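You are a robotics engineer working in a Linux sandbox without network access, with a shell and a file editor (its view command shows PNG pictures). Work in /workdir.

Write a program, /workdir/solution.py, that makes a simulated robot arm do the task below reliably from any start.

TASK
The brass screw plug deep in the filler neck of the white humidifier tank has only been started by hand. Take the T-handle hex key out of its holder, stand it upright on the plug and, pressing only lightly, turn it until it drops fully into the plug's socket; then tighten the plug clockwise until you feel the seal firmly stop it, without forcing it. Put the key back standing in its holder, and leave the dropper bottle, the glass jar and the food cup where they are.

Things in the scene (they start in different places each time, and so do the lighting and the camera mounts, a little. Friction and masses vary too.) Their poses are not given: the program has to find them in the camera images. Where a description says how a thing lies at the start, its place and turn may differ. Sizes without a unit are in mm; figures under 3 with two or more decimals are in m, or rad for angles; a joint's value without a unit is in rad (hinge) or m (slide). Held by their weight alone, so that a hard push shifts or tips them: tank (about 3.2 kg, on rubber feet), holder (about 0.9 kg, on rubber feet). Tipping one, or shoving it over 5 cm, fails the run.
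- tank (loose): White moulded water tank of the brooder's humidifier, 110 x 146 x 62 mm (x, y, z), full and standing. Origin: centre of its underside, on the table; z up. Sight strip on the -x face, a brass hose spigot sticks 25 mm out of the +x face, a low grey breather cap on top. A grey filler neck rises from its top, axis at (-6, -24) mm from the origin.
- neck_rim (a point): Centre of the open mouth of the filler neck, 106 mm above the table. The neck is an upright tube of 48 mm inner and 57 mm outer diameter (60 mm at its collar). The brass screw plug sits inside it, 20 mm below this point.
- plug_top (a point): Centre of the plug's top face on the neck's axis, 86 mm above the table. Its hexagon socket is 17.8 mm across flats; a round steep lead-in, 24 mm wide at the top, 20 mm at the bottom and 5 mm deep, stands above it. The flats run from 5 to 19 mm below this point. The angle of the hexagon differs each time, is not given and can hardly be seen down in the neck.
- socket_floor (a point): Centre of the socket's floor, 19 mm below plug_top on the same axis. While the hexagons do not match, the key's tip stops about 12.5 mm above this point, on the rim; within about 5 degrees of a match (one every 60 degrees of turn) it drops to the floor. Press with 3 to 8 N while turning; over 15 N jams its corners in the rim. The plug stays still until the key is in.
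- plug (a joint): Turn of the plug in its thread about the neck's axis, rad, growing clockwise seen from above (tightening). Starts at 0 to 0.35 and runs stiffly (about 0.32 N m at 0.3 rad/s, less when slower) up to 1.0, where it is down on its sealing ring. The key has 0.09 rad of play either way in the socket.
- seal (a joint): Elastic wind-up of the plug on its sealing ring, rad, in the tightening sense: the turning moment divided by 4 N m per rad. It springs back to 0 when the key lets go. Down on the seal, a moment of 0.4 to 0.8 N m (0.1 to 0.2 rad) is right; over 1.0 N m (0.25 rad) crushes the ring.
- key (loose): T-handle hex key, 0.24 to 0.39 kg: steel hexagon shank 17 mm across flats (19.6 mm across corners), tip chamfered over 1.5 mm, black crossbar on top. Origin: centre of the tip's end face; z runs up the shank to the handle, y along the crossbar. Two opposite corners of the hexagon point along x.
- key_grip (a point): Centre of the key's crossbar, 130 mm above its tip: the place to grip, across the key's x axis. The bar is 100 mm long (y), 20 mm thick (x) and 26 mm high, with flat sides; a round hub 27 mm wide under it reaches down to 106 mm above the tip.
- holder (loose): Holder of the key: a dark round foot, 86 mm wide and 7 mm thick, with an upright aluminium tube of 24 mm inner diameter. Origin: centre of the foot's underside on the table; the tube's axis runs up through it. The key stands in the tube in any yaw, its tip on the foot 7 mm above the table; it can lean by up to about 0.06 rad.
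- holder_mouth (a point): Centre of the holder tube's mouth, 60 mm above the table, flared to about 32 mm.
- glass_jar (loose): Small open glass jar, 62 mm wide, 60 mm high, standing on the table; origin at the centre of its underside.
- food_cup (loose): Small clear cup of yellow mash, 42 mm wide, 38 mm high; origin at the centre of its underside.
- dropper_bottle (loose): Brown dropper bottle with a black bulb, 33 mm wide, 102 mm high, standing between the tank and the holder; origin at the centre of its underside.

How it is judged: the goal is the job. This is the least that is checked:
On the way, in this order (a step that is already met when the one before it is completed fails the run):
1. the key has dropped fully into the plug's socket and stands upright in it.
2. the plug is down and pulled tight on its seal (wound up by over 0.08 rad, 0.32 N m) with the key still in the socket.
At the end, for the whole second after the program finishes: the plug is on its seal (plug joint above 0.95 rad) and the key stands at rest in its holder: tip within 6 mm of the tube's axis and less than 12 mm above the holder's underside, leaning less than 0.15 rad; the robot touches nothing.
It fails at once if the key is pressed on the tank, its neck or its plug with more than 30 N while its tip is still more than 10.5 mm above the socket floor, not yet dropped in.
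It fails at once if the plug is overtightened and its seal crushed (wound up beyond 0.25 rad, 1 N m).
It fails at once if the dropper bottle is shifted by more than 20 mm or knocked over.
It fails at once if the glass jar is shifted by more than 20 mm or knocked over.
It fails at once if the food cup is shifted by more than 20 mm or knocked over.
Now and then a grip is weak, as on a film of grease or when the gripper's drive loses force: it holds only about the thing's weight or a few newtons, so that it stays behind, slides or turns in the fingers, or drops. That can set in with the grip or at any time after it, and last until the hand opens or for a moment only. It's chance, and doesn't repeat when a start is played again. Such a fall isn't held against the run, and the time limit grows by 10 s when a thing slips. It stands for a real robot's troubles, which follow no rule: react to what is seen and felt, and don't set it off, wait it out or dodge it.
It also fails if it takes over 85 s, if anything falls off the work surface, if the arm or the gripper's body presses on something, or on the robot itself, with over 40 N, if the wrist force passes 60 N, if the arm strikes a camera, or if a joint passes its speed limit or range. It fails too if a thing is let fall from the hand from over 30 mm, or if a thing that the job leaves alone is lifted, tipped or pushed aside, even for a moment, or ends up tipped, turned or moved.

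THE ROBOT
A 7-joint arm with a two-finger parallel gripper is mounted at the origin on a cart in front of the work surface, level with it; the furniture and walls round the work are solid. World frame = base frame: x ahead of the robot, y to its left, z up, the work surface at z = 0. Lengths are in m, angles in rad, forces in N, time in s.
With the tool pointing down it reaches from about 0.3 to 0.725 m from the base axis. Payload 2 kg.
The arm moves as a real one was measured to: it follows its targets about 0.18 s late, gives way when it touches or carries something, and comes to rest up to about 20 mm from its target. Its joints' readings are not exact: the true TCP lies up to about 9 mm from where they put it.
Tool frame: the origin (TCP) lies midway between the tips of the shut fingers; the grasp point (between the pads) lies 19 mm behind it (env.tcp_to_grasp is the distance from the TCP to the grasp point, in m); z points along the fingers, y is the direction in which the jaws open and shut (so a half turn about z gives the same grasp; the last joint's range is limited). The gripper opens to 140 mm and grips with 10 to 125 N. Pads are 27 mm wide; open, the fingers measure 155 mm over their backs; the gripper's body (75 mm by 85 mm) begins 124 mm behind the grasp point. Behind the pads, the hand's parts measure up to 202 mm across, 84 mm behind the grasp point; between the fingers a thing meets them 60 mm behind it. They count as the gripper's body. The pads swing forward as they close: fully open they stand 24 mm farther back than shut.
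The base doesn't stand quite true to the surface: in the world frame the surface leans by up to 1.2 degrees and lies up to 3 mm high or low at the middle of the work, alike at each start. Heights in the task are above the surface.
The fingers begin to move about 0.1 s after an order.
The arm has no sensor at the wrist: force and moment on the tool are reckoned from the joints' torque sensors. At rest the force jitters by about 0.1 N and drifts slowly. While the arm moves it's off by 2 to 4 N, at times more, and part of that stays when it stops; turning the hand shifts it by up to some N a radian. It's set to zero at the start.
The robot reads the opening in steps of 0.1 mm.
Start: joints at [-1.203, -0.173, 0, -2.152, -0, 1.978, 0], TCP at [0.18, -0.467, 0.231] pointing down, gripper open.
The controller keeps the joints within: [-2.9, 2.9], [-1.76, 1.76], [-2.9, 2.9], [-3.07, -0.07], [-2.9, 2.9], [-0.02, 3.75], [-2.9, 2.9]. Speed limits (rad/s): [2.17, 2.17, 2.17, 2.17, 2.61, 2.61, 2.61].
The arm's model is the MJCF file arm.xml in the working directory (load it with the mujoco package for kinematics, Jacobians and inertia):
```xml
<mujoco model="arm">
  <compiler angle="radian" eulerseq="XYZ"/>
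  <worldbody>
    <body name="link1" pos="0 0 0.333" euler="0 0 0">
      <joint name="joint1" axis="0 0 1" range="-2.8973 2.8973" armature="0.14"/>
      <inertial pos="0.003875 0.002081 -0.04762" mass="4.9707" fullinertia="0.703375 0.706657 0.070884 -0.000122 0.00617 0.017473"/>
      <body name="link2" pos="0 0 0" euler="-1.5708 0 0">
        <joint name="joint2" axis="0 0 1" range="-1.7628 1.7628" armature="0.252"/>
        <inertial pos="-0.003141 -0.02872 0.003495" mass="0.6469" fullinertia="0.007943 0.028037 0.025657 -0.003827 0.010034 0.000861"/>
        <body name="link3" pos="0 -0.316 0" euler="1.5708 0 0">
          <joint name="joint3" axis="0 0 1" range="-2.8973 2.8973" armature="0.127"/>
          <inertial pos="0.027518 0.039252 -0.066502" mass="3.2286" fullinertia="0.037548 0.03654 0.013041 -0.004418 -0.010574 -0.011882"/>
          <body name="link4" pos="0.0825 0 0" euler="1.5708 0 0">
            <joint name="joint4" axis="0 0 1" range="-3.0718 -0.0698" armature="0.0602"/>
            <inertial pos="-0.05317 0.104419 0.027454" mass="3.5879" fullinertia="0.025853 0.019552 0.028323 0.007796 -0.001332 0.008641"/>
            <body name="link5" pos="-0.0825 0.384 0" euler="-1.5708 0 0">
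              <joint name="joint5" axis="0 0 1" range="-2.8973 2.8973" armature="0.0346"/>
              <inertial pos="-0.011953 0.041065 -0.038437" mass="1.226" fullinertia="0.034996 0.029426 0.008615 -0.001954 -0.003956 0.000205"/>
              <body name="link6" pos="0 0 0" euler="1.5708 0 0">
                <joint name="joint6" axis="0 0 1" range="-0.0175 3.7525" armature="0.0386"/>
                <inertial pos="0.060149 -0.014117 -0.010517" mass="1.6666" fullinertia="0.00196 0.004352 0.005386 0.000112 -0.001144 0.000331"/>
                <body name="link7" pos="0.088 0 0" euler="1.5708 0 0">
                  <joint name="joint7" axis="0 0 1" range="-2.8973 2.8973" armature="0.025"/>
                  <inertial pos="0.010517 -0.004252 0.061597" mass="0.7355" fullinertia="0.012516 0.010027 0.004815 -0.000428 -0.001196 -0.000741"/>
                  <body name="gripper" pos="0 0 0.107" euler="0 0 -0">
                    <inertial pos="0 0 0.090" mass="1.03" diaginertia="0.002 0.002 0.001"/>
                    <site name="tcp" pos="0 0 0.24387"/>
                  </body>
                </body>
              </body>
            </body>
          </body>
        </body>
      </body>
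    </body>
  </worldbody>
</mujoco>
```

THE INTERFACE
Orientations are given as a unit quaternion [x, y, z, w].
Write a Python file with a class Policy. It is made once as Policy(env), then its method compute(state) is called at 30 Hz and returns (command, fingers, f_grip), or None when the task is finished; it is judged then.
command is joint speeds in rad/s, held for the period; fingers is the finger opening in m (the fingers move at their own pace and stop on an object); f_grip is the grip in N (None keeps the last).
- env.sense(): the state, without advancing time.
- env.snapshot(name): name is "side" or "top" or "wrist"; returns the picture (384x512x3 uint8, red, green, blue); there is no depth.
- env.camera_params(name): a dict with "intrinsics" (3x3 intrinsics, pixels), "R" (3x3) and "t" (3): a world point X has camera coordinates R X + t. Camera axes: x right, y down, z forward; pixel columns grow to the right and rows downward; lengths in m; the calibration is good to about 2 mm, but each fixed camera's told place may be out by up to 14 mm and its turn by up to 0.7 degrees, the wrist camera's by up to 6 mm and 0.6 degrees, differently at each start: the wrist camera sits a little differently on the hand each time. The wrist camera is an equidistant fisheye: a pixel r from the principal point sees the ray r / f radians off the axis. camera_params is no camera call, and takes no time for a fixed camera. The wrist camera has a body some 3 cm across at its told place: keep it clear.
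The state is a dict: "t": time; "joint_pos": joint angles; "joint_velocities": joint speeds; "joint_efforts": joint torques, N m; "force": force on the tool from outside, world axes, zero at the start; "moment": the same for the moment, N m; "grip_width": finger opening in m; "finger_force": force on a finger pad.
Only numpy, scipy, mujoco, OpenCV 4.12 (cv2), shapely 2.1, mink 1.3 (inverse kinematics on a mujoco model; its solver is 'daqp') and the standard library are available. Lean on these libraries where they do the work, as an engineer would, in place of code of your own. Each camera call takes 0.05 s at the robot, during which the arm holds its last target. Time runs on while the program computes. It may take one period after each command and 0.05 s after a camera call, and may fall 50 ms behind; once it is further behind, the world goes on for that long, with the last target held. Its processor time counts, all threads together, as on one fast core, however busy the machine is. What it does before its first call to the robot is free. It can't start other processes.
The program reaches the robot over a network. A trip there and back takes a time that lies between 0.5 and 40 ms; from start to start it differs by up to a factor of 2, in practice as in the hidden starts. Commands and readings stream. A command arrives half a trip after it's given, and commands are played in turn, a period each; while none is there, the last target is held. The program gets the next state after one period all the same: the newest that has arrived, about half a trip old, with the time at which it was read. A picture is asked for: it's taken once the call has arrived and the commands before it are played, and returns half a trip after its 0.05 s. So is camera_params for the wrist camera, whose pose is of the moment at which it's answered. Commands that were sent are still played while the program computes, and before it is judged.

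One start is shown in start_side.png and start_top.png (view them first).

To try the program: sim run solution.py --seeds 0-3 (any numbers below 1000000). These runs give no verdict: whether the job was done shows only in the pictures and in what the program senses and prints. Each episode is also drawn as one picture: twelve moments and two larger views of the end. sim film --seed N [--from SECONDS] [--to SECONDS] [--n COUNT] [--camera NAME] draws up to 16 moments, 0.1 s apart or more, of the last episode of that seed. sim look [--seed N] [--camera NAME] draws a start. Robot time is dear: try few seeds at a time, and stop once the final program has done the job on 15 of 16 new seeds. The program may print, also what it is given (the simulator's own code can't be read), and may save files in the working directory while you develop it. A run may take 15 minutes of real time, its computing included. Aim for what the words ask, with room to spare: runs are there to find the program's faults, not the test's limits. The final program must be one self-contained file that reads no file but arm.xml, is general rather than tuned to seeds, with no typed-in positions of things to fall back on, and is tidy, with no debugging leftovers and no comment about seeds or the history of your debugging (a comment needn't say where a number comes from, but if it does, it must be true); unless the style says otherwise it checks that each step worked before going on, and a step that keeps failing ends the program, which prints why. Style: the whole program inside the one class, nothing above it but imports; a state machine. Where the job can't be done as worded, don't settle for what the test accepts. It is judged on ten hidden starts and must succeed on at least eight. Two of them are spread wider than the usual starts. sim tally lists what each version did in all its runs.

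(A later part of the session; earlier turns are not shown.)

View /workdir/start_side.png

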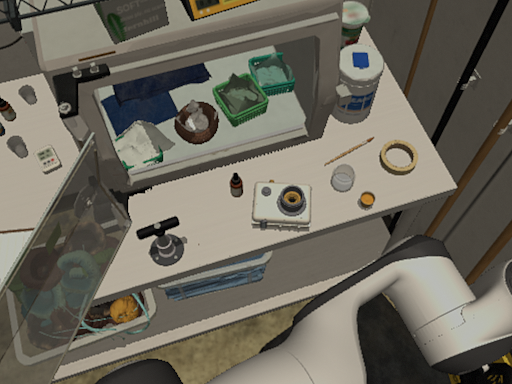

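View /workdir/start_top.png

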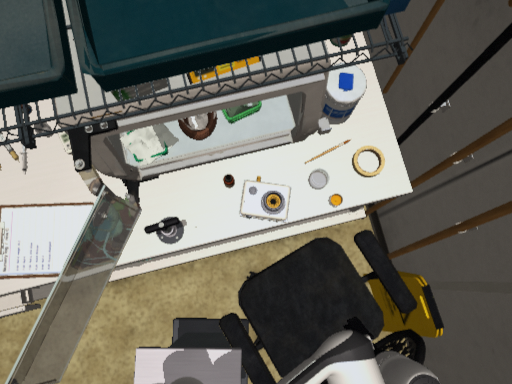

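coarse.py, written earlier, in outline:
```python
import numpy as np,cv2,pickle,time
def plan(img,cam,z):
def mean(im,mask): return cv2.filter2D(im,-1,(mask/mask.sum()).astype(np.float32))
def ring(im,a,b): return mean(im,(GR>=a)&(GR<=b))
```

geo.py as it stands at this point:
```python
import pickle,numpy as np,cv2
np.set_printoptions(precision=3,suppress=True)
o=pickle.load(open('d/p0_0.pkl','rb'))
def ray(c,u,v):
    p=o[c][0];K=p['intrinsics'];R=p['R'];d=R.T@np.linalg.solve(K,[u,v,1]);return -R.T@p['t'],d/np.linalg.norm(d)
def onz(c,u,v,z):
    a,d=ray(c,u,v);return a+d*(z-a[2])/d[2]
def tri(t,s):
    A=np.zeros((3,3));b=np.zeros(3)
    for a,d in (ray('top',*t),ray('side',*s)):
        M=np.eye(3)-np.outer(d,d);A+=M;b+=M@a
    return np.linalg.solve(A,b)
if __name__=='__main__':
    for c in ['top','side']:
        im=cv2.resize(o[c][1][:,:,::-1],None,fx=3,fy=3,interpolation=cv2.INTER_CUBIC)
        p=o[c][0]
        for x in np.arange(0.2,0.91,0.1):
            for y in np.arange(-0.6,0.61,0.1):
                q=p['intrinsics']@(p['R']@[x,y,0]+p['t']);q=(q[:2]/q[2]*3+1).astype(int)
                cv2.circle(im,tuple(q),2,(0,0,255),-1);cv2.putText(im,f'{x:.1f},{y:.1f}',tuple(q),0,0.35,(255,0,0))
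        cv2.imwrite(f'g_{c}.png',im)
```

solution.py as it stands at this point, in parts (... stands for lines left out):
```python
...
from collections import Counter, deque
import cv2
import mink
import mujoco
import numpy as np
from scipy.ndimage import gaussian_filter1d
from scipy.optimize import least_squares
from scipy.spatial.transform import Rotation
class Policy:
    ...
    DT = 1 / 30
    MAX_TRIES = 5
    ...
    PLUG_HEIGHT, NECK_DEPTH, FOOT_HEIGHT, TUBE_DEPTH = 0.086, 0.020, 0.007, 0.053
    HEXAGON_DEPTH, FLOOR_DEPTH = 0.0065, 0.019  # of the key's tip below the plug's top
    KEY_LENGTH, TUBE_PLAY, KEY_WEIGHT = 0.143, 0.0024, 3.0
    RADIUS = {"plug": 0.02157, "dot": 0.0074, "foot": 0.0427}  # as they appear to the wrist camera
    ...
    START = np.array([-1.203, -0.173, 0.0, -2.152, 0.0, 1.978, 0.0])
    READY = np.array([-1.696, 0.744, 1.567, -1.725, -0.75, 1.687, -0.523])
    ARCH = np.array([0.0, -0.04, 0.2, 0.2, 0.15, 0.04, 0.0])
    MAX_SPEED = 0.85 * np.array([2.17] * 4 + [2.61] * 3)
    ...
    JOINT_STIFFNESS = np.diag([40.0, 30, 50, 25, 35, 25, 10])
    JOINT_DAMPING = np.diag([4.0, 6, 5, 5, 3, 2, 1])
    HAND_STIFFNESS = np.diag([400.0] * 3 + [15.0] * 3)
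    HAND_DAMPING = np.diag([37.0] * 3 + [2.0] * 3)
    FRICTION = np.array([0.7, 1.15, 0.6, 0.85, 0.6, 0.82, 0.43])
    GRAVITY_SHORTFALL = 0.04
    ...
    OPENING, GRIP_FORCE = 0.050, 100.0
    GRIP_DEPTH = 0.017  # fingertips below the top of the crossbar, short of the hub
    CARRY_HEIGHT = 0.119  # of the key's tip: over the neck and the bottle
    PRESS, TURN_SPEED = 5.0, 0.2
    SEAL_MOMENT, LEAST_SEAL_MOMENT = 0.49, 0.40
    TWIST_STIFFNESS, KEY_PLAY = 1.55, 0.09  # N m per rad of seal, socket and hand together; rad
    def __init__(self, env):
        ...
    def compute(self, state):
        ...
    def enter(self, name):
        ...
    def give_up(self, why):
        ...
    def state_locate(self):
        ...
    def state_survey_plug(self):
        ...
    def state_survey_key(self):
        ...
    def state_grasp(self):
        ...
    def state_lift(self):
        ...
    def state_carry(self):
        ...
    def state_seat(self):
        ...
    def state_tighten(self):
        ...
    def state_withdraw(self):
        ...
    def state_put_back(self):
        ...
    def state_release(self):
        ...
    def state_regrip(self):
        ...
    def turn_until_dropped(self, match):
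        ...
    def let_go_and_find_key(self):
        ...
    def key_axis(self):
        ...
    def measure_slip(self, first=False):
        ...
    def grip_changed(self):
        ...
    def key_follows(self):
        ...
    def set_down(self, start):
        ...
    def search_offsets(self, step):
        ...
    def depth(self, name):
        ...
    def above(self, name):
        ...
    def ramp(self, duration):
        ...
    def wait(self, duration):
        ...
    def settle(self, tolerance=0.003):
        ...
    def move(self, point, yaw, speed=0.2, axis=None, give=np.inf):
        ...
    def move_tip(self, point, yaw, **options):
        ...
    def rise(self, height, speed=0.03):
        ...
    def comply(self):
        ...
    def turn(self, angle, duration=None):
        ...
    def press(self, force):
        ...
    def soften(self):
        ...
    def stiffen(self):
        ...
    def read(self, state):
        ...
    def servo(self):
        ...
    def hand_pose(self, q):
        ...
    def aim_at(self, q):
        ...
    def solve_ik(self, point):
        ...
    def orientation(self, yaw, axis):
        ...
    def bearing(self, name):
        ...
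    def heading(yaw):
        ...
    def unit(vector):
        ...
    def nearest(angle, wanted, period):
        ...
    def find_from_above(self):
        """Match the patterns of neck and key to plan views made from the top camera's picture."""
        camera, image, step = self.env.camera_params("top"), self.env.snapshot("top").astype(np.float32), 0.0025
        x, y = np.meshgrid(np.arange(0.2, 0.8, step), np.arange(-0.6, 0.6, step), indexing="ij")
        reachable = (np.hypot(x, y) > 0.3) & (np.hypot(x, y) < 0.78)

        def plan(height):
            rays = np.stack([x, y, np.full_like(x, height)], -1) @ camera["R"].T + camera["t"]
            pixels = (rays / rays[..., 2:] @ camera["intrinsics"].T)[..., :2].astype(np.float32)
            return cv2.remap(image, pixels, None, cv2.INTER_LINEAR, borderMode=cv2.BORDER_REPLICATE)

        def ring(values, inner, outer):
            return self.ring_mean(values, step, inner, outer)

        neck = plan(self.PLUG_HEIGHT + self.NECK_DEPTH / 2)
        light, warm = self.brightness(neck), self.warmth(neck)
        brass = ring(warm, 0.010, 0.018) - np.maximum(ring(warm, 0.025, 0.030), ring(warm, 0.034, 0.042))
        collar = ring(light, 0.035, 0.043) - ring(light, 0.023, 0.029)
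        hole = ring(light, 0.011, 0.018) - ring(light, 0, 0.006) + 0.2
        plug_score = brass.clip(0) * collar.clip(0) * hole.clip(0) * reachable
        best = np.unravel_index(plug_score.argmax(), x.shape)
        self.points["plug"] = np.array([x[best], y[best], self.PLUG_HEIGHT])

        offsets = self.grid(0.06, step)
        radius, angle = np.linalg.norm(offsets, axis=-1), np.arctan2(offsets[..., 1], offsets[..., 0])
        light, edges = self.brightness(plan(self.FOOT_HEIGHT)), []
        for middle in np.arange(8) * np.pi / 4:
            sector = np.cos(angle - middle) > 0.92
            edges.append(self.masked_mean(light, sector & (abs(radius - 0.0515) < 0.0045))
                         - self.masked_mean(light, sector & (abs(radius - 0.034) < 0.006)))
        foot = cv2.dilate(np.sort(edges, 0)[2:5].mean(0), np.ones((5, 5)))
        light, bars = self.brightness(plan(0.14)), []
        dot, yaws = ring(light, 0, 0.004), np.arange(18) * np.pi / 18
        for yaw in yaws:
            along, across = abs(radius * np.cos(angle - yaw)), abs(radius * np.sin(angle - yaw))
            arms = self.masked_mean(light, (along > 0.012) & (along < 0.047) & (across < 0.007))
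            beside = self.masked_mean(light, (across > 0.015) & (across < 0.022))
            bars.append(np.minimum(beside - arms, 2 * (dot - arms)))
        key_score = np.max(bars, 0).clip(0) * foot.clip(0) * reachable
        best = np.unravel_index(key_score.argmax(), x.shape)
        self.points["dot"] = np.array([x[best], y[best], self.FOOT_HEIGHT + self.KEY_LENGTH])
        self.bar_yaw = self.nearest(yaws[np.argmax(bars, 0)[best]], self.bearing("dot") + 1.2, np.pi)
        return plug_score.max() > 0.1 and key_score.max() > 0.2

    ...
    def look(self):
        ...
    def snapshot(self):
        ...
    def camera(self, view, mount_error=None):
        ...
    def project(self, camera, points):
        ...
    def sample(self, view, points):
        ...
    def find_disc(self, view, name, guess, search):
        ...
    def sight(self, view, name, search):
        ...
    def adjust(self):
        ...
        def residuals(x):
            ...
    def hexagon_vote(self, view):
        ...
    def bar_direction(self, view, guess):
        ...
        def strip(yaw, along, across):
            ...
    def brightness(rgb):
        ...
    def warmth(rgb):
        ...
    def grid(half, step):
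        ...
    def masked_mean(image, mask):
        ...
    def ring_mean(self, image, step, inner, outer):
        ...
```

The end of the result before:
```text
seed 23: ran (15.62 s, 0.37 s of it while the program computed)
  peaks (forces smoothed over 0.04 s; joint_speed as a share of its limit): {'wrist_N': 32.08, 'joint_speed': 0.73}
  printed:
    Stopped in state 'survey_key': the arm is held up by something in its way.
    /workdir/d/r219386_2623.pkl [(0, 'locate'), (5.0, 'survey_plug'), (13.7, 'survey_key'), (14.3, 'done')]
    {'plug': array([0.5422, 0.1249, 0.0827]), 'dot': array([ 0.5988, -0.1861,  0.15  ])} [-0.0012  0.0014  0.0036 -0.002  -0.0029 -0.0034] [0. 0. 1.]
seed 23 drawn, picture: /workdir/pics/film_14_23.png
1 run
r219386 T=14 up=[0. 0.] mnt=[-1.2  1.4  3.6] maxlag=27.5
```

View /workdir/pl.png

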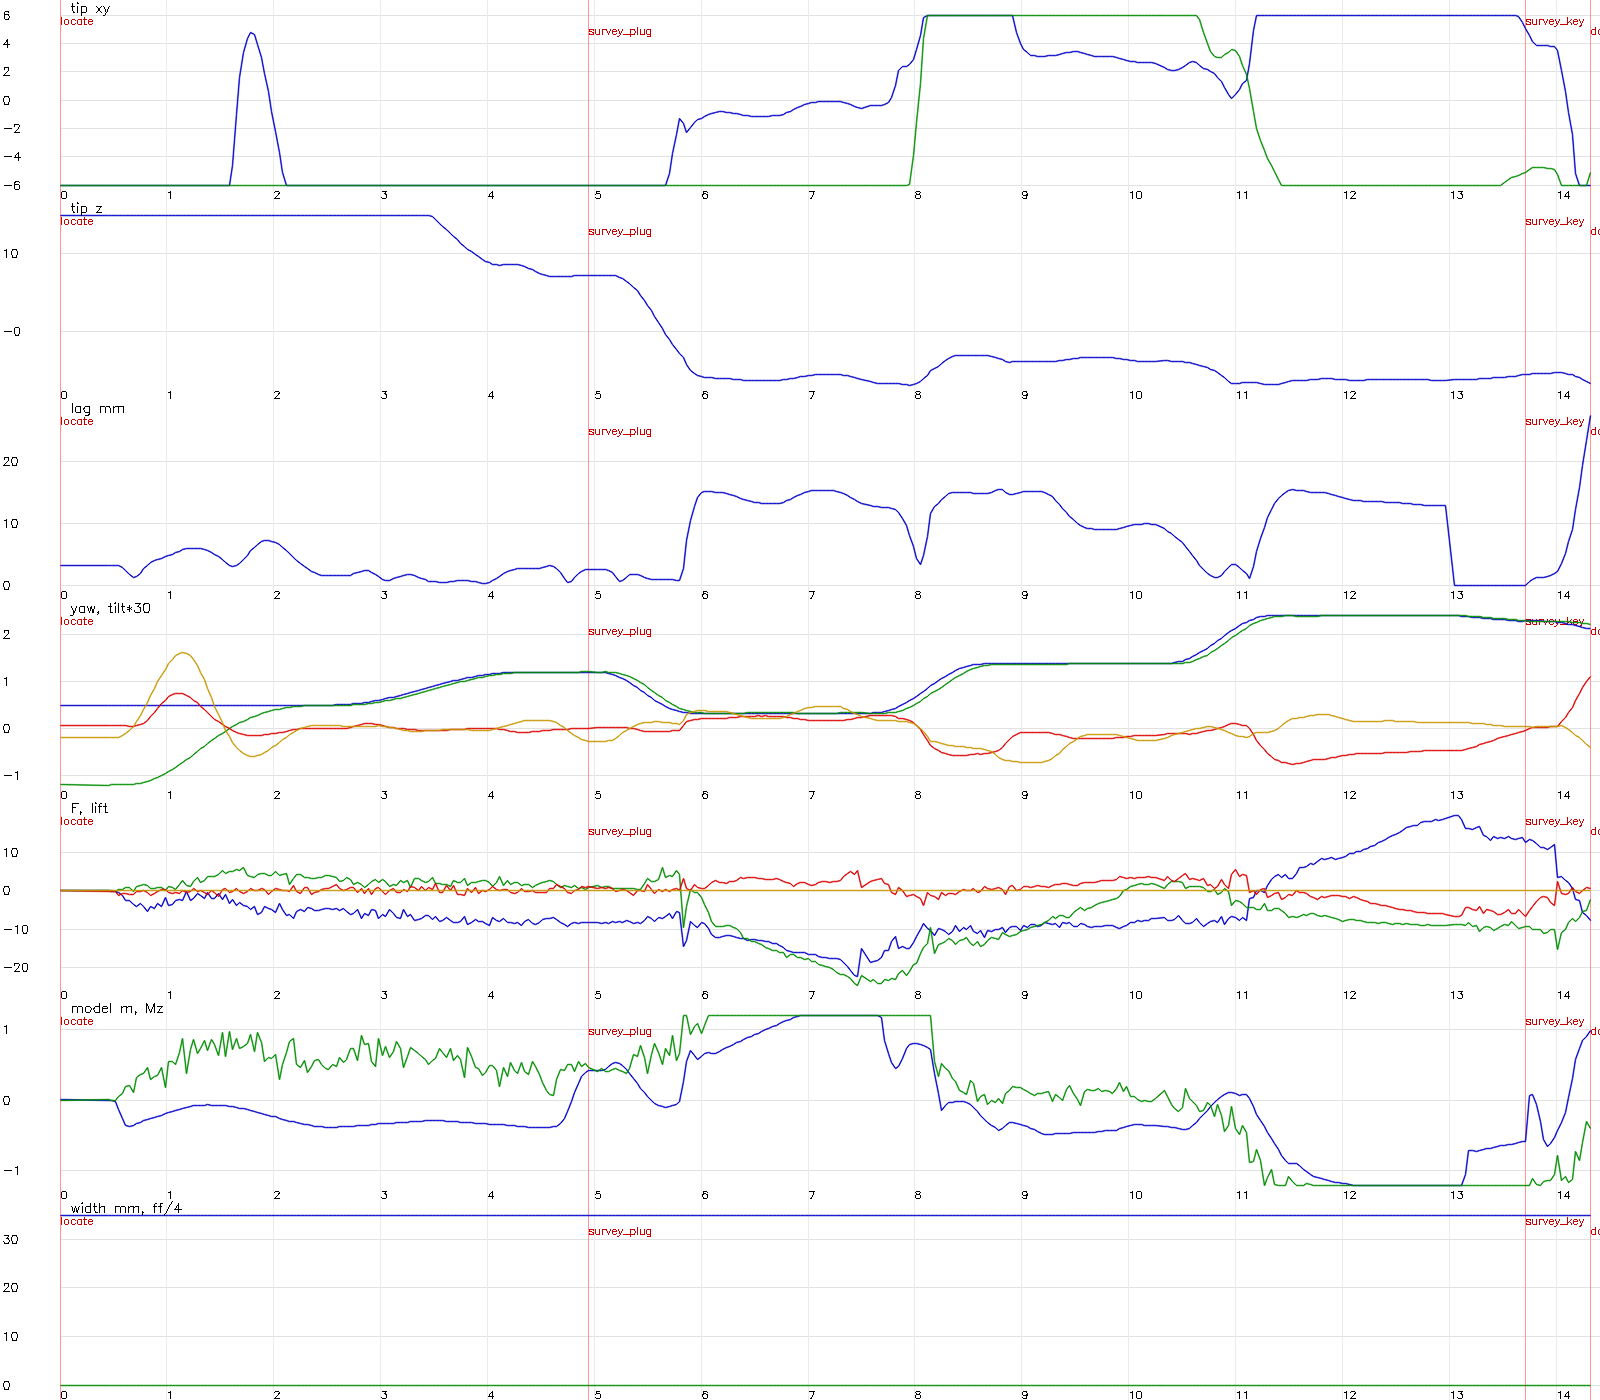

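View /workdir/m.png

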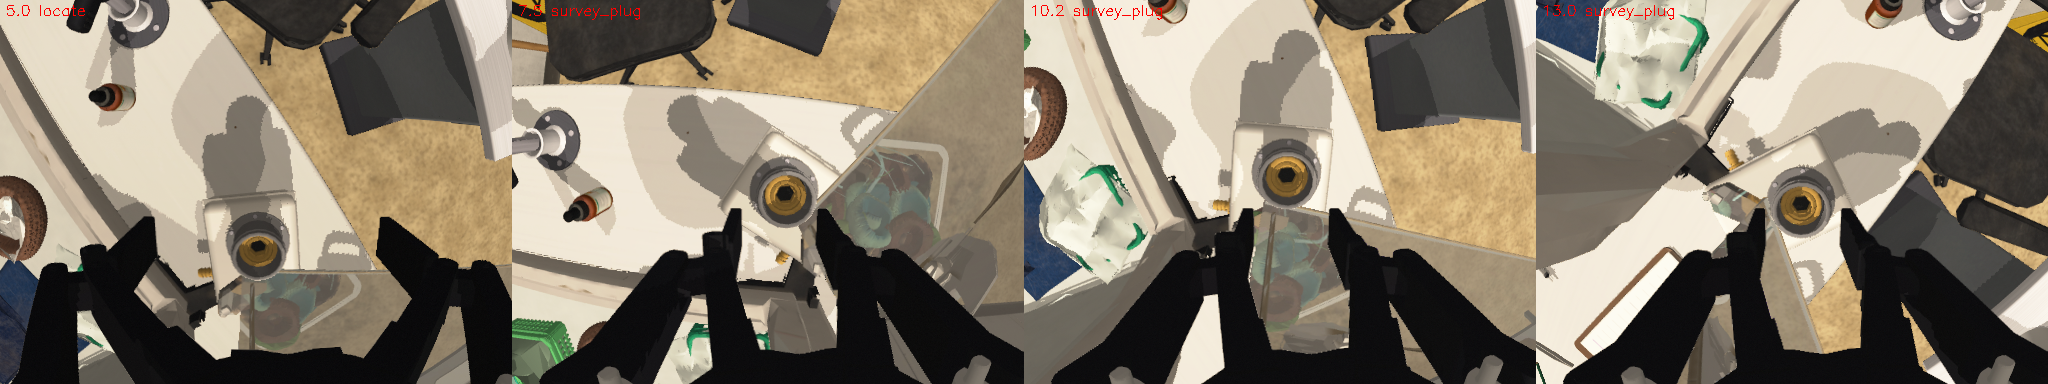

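```bash
cd /workdir; mkdir -p L; time (for s in $(seq 0 199); do f=$(sim look --seed $s --camera top | sed 's/picture: //'); mv $f L/$s.png; done); cat > dist.py <<'E'
import cv2,numpy as np,pickle
from solution import Policy
from scipy.spatial.transform import Rotation as Rot
np.set_printoptions(precision=3,suppress=True,linewidth=170)
p,ref=pickle.load(open('d/p0_0.pkl','rb'))['top']
R=Rot.from_rotvec([-0.007,-0.011,-0.007]).as_matrix()@p['R'];c=-p['R'].T@p['t']+[.003,-.006,.014];cam=dict(p,R=R,t=-R@c)
sift=cv2.SIFT_create();mask=np.zeros((384,512),np.uint8);mask[110:330,20:430]=255;cv2.fillPoly(mask,[np.array([[142,185],[330,150],[365,215],[130,270]])],0);mask[235:,235:]=0
g=lambda im:cv2.equalizeHist(cv2.cvtColor(im,cv2.COLOR_RGB2GRAY))
k0,d0=sift.detectAndCompute(g(ref),mask)
class Env:
    def camera_params(s,n):return cam
    def snapshot(s,n):return s.im
e=Env();P=Policy(e);out=[]
for s in range(200):
    im=cv2.imread(f'L/{s}.png')[:,:,::-1].copy();k,d=sift.detectAndCompute(g(im),None)
    M=[a for a,b in cv2.BFMatcher().knnMatch(d0,d,k=2) if a.distance<.8*b.distance]
    A,inl=cv2.estimateAffinePartial2D(np.float32([k[m.trainIdx].pt for m in M]),np.float32([k0[m.queryIdx].pt for m in M]),ransacReprojThreshold=2)
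    e.im=cv2.warpAffine(im,A,(512,384));ok=P.find_from_above();out.append([s,ok,inl.sum(),*P.points['plug'][:2],*P.points['dot'][:2],P.bar_yaw])
o=np.array(out,float);np.save('dist.npy',o)
dd=lambda xy:(xy-[.565,.148])@[-.385,-.923];db=lambda xy:(xy-[.67,.16])@[-.962,-.275]
print('fail',o[o[:,1]==0,0],o[:,2].min());print(o[[0,1,2,3,4,14,15,23]])
for n,xy in (('neck',o[:,3:5]),('key',o[:,5:7])):
    for w,D in (('door',dd(xy)),('brooder',db(xy))):
        i=np.argsort(D)[:24];print(n,w,[(int(o[k,0]),int(D[k]*1e3)) for k in i])
    r=np.linalg.norm(xy,axis=1);print('r',np.percentile(r,[0,5,95,100]),o[np.argsort(-r)[:5],0],'y',np.percentile(xy[:,1],[0,100]))
print(np.percentile(o[:,7],[0,2,50,98,100]),np.sort(np.linalg.norm(o[:,3:5]-o[:,5:7],axis=1))[[0,1,2,-1]])
E
python dist.py
```

```text
fail [190.] 17.0
[[  0.      1.     56.      0.548   0.002   0.683  -0.24    2.094]
 [  1.      1.    413.      0.615  -0.238   0.6     0.045   1.396]
 [  2.      1.     44.      0.573  -0.078   0.658  -0.273   1.222]
 [  3.      1.    100.      0.598  -0.21    0.548   0.002   1.222]
 [  4.      1.    114.      0.595  -0.      0.658  -0.17    1.222]
 [ 14.      1.     46.      0.613  -0.273   0.573   0.077   1.92 ]
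 [ 15.      1.     29.      0.55    0.075   0.615  -0.305   1.571]
 [ 23.      1.     26.      0.535   0.122   0.595  -0.195   0.873]]
neck door [(68, 32), (23, 35), (15, 73), (181, 75), (21, 82), (76, 93), (179, 93), (84, 94), (199, 94), (197, 94), (107, 98), (11, 98), (83, 102), (113, 102), (121, 104), (187, 104), (198, 104), (41, 106), (100, 106), (171, 107), (90, 110), (104, 113), (146, 114), (163, 114)]
neck brooder [(179, 94), (41, 100), (76, 102), (133, 109), (198, 109), (108, 113), (4, 116), (104, 116), (68, 118), (50, 118), (105, 120), (197, 126), (131, 128), (154, 128), (149, 130), (142, 131), (56, 132), (90, 135), (132, 136), (124, 136), (126, 136), (99, 137), (10, 137), (170, 138)]
r [0.51  0.523 0.706 0.718] [157.  63. 151. 193.  72.] y [-0.345  0.122]
key door [(87, 41), (63, 46), (53, 56), (175, 58), (77, 60), (141, 61), (158, 62), (14, 62), (98, 62), (80, 62), (124, 66), (106, 66), (118, 77), (18, 77), (191, 78), (142, 78), (174, 78), (1, 81), (54, 82), (188, 89), (61, 94), (130, 94), (64, 95), (157, 98)]
key brooder [(53, 80), (166, 81), (191, 85), (93, 85), (87, 88), (158, 91), (35, 91), (183, 92), (26, 92), (119, 93), (173, 93), (82, 93), (157, 95), (83, 96), (63, 96), (176, 97), (160, 97), (0, 97), (39, 98), (1, 98), (170, 100), (77, 101), (116, 101), (4, 102)]
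r [0.506 0.533 0.714 0.725] [ 47.  70.   0. 176. 185.] y [-0.353  0.097]
[-0.698  0.873  1.571  2.269  2.443] [0.115 0.122 0.133 0.454]

real	19m55.561s
user	0m10.160s
sys	0m2.845s
```

```bash
cd /workdir; python - <<'E'
import cv2,numpy as np
o=np.load('dist.npy');np.set_printoptions(precision=3,suppress=True)
S=[190,87,63,53,68,175,77,141];print(o[S]);print(o[o[:,7]<.6])
I=[cv2.resize(cv2.imread(f'L/{s}.png')[120:290,100:400],None,fx=1.6,fy=1.6,interpolation=cv2.INTER_CUBIC) for s in S]
cv2.imwrite('m.png',np.vstack([np.hstack(I[:4]),np.hstack(I[4:])]))
import coarse,pickle
cam=pickle.load(open('d/p0_0.pkl','rb'))['top'][0]
r=np.array([np.r_[coarse.find(cv2.imread(f'L/{s}.png')[:,:,::-1].copy(),cam)] for s in range(200)])
for a,b in((2,3),(7,8)):
    i=np.argsort(r[:,a]/r[:,b])[:5];print(i,r[i,a],r[i,b],np.sort(r[:,a])[:5])
E
```

View /workdir/m.png

```text
[[190.      0.     66.      0.568  -0.058   0.663  -0.26    1.571]
 [ 87.      1.     81.      0.623  -0.323   0.598   0.09    1.047]
 [ 63.      1.     59.      0.64   -0.325   0.59    0.087   1.047]
 [ 53.      1.     63.      0.61   -0.22    0.613   0.067   1.745]
 [ 68.      1.     77.      0.56    0.115   0.668  -0.245   2.094]
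 [175.      1.     71.      0.625  -0.323   0.583   0.077   1.92 ]
 [ 77.      1.     85.      0.598  -0.203   0.59    0.072   0.873]
 [141.      1.     47.      0.615  -0.21    0.563   0.082   0.873]]
[[149.      1.     80.      0.583  -0.008   0.575  -0.218  -0.698]]
[190 134 173 158 169] [0.106 0.189 0.153 0.334 0.318] [0.074 0.087 0.049 0.083 0.071] [0.106 0.153 0.189 0.238 0.299]
[136 177 115  95  71] [0.604 0.439 0.331 0.696 0.3  ] [0.292 0.202 0.152 0.315 0.135] [0.29  0.3   0.331 0.392 0.421]
```

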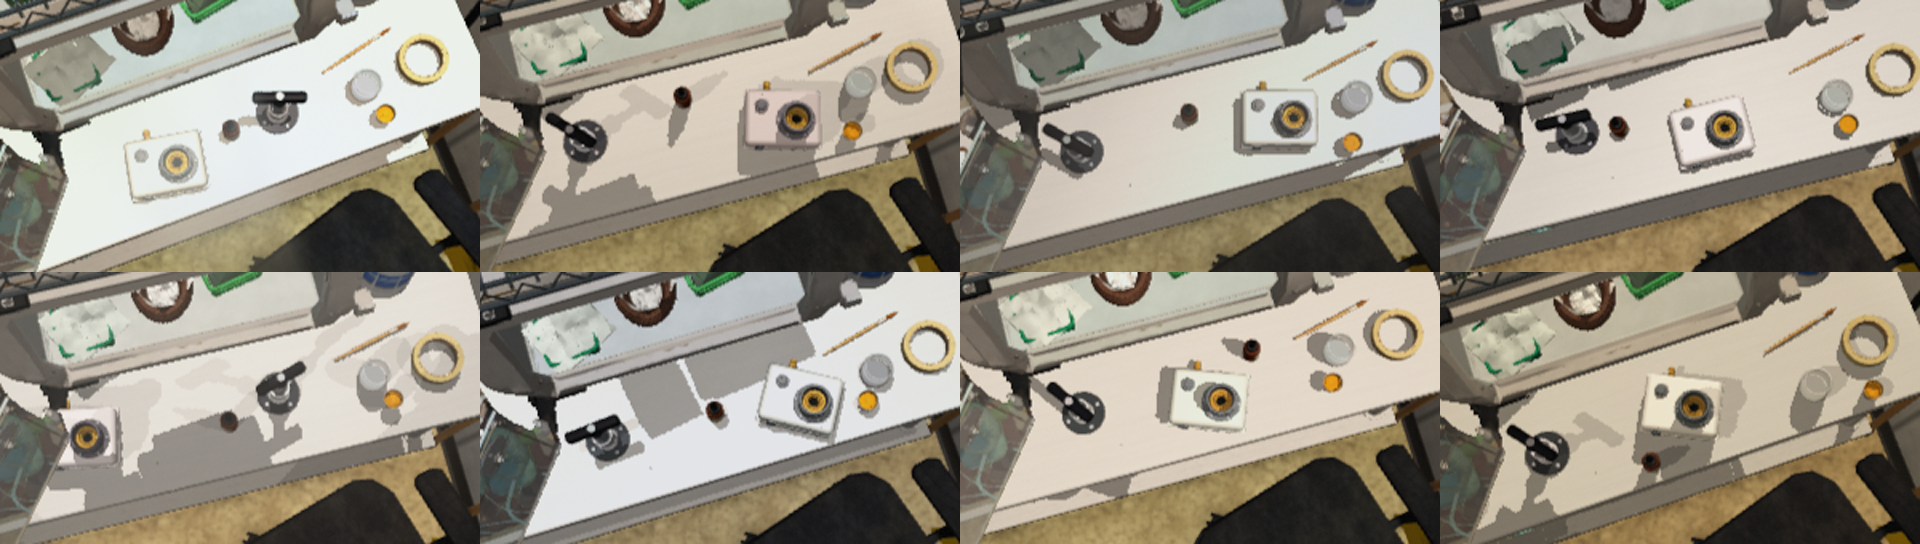

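```bash
cd /workdir; python - <<'E'
s=open('solution.py').read()
s=s.replace('''            return cv2.remap(image, pixels, None, cv2.INTER_LINEAR, borderMode=cv2.BORDER_REPLICATE)
''','''            colours = cv2.remap(image, pixels, None, cv2.INTER_LINEAR, borderMode=cv2.BORDER_REPLICATE)
            glare = cv2.blur(cv2.erode(colours.min(-1), np.ones((31, 31))), (9, 9))
            return colours - GL * glare[..., None]
''')
s=s.replace("        return plug_score.max() > 0.1 and","        self.dbg=(plug_score,key_score,x,y)\n        return plug_score.max() > 0.1 and")
open('sol_t.py','w').write(s)
E
cat > t5.py <<'E'
import cv2,numpy as np,pickle,sol_t,sys
np.set_printoptions(precision=2,suppress=True,linewidth=170)
cam=pickle.load(open('d/p0_0.pkl','rb'))['top'][0]
class Env:
    def camera_params(s,n):return cam
    def snapshot(s,n):return s.im
e=Env();P=sol_t.Policy(e);sol_t.GL=float(sys.argv[1]);r=[]
for s in range(200):
    e.im=cv2.imread(f'L/{s}.png')[:,:,::-1].copy();P.find_from_above();a,b,x,y=P.dbg
    f=lambda S,p,d:[S.max(),(S*(np.hypot(x-p[0],y-p[1])>d)).max()]
    r.append(f(a,P.points['plug'],.04)+f(b,P.points['dot'],.06))
r=np.array(r)
for a,b in((0,1),(2,3)):
    i=np.argsort(r[:,a]/r[:,b])[:5];print(sys.argv[1],i,r[i,a]/r[i,b],np.sort(r[:,a])[:4],r[:,b].max())
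E
for g in 0.5 0.7 0.9; do OMP_NUM_THREADS=1 python t5.py $g & done; wait
```

```text
0.9 [ 94 190  90 168 134] [ 9.02  9.22  9.65  9.77 10.03] [0.86 1.02 1.24 1.32] 0.22833866
0.9 [ 59 177  46 185  95] [1.52 1.82 1.91 2.19 2.23] [0.6  0.78 1.01 1.02] 0.86505675
0.5 [190 134 173 146 158] [3.39 4.65 6.48 6.7  8.41] [0.31 0.34 0.45 0.51] 0.21736436
0.5 [ 59 177 102  46  95] [1.8  1.97 2.09 2.18 2.38] [0.46 0.51 0.61 0.63] 0.64908665
0.7 [190 134 146 173 168] [4.99 7.12 8.17 8.9  9.33] [0.51 0.59 0.72 0.77] 0.21821788
0.7 [ 59 177  46 102  95] [1.65 1.89 2.05 2.23 2.31] [0.55 0.58 0.78 0.84] 0.7491545
```

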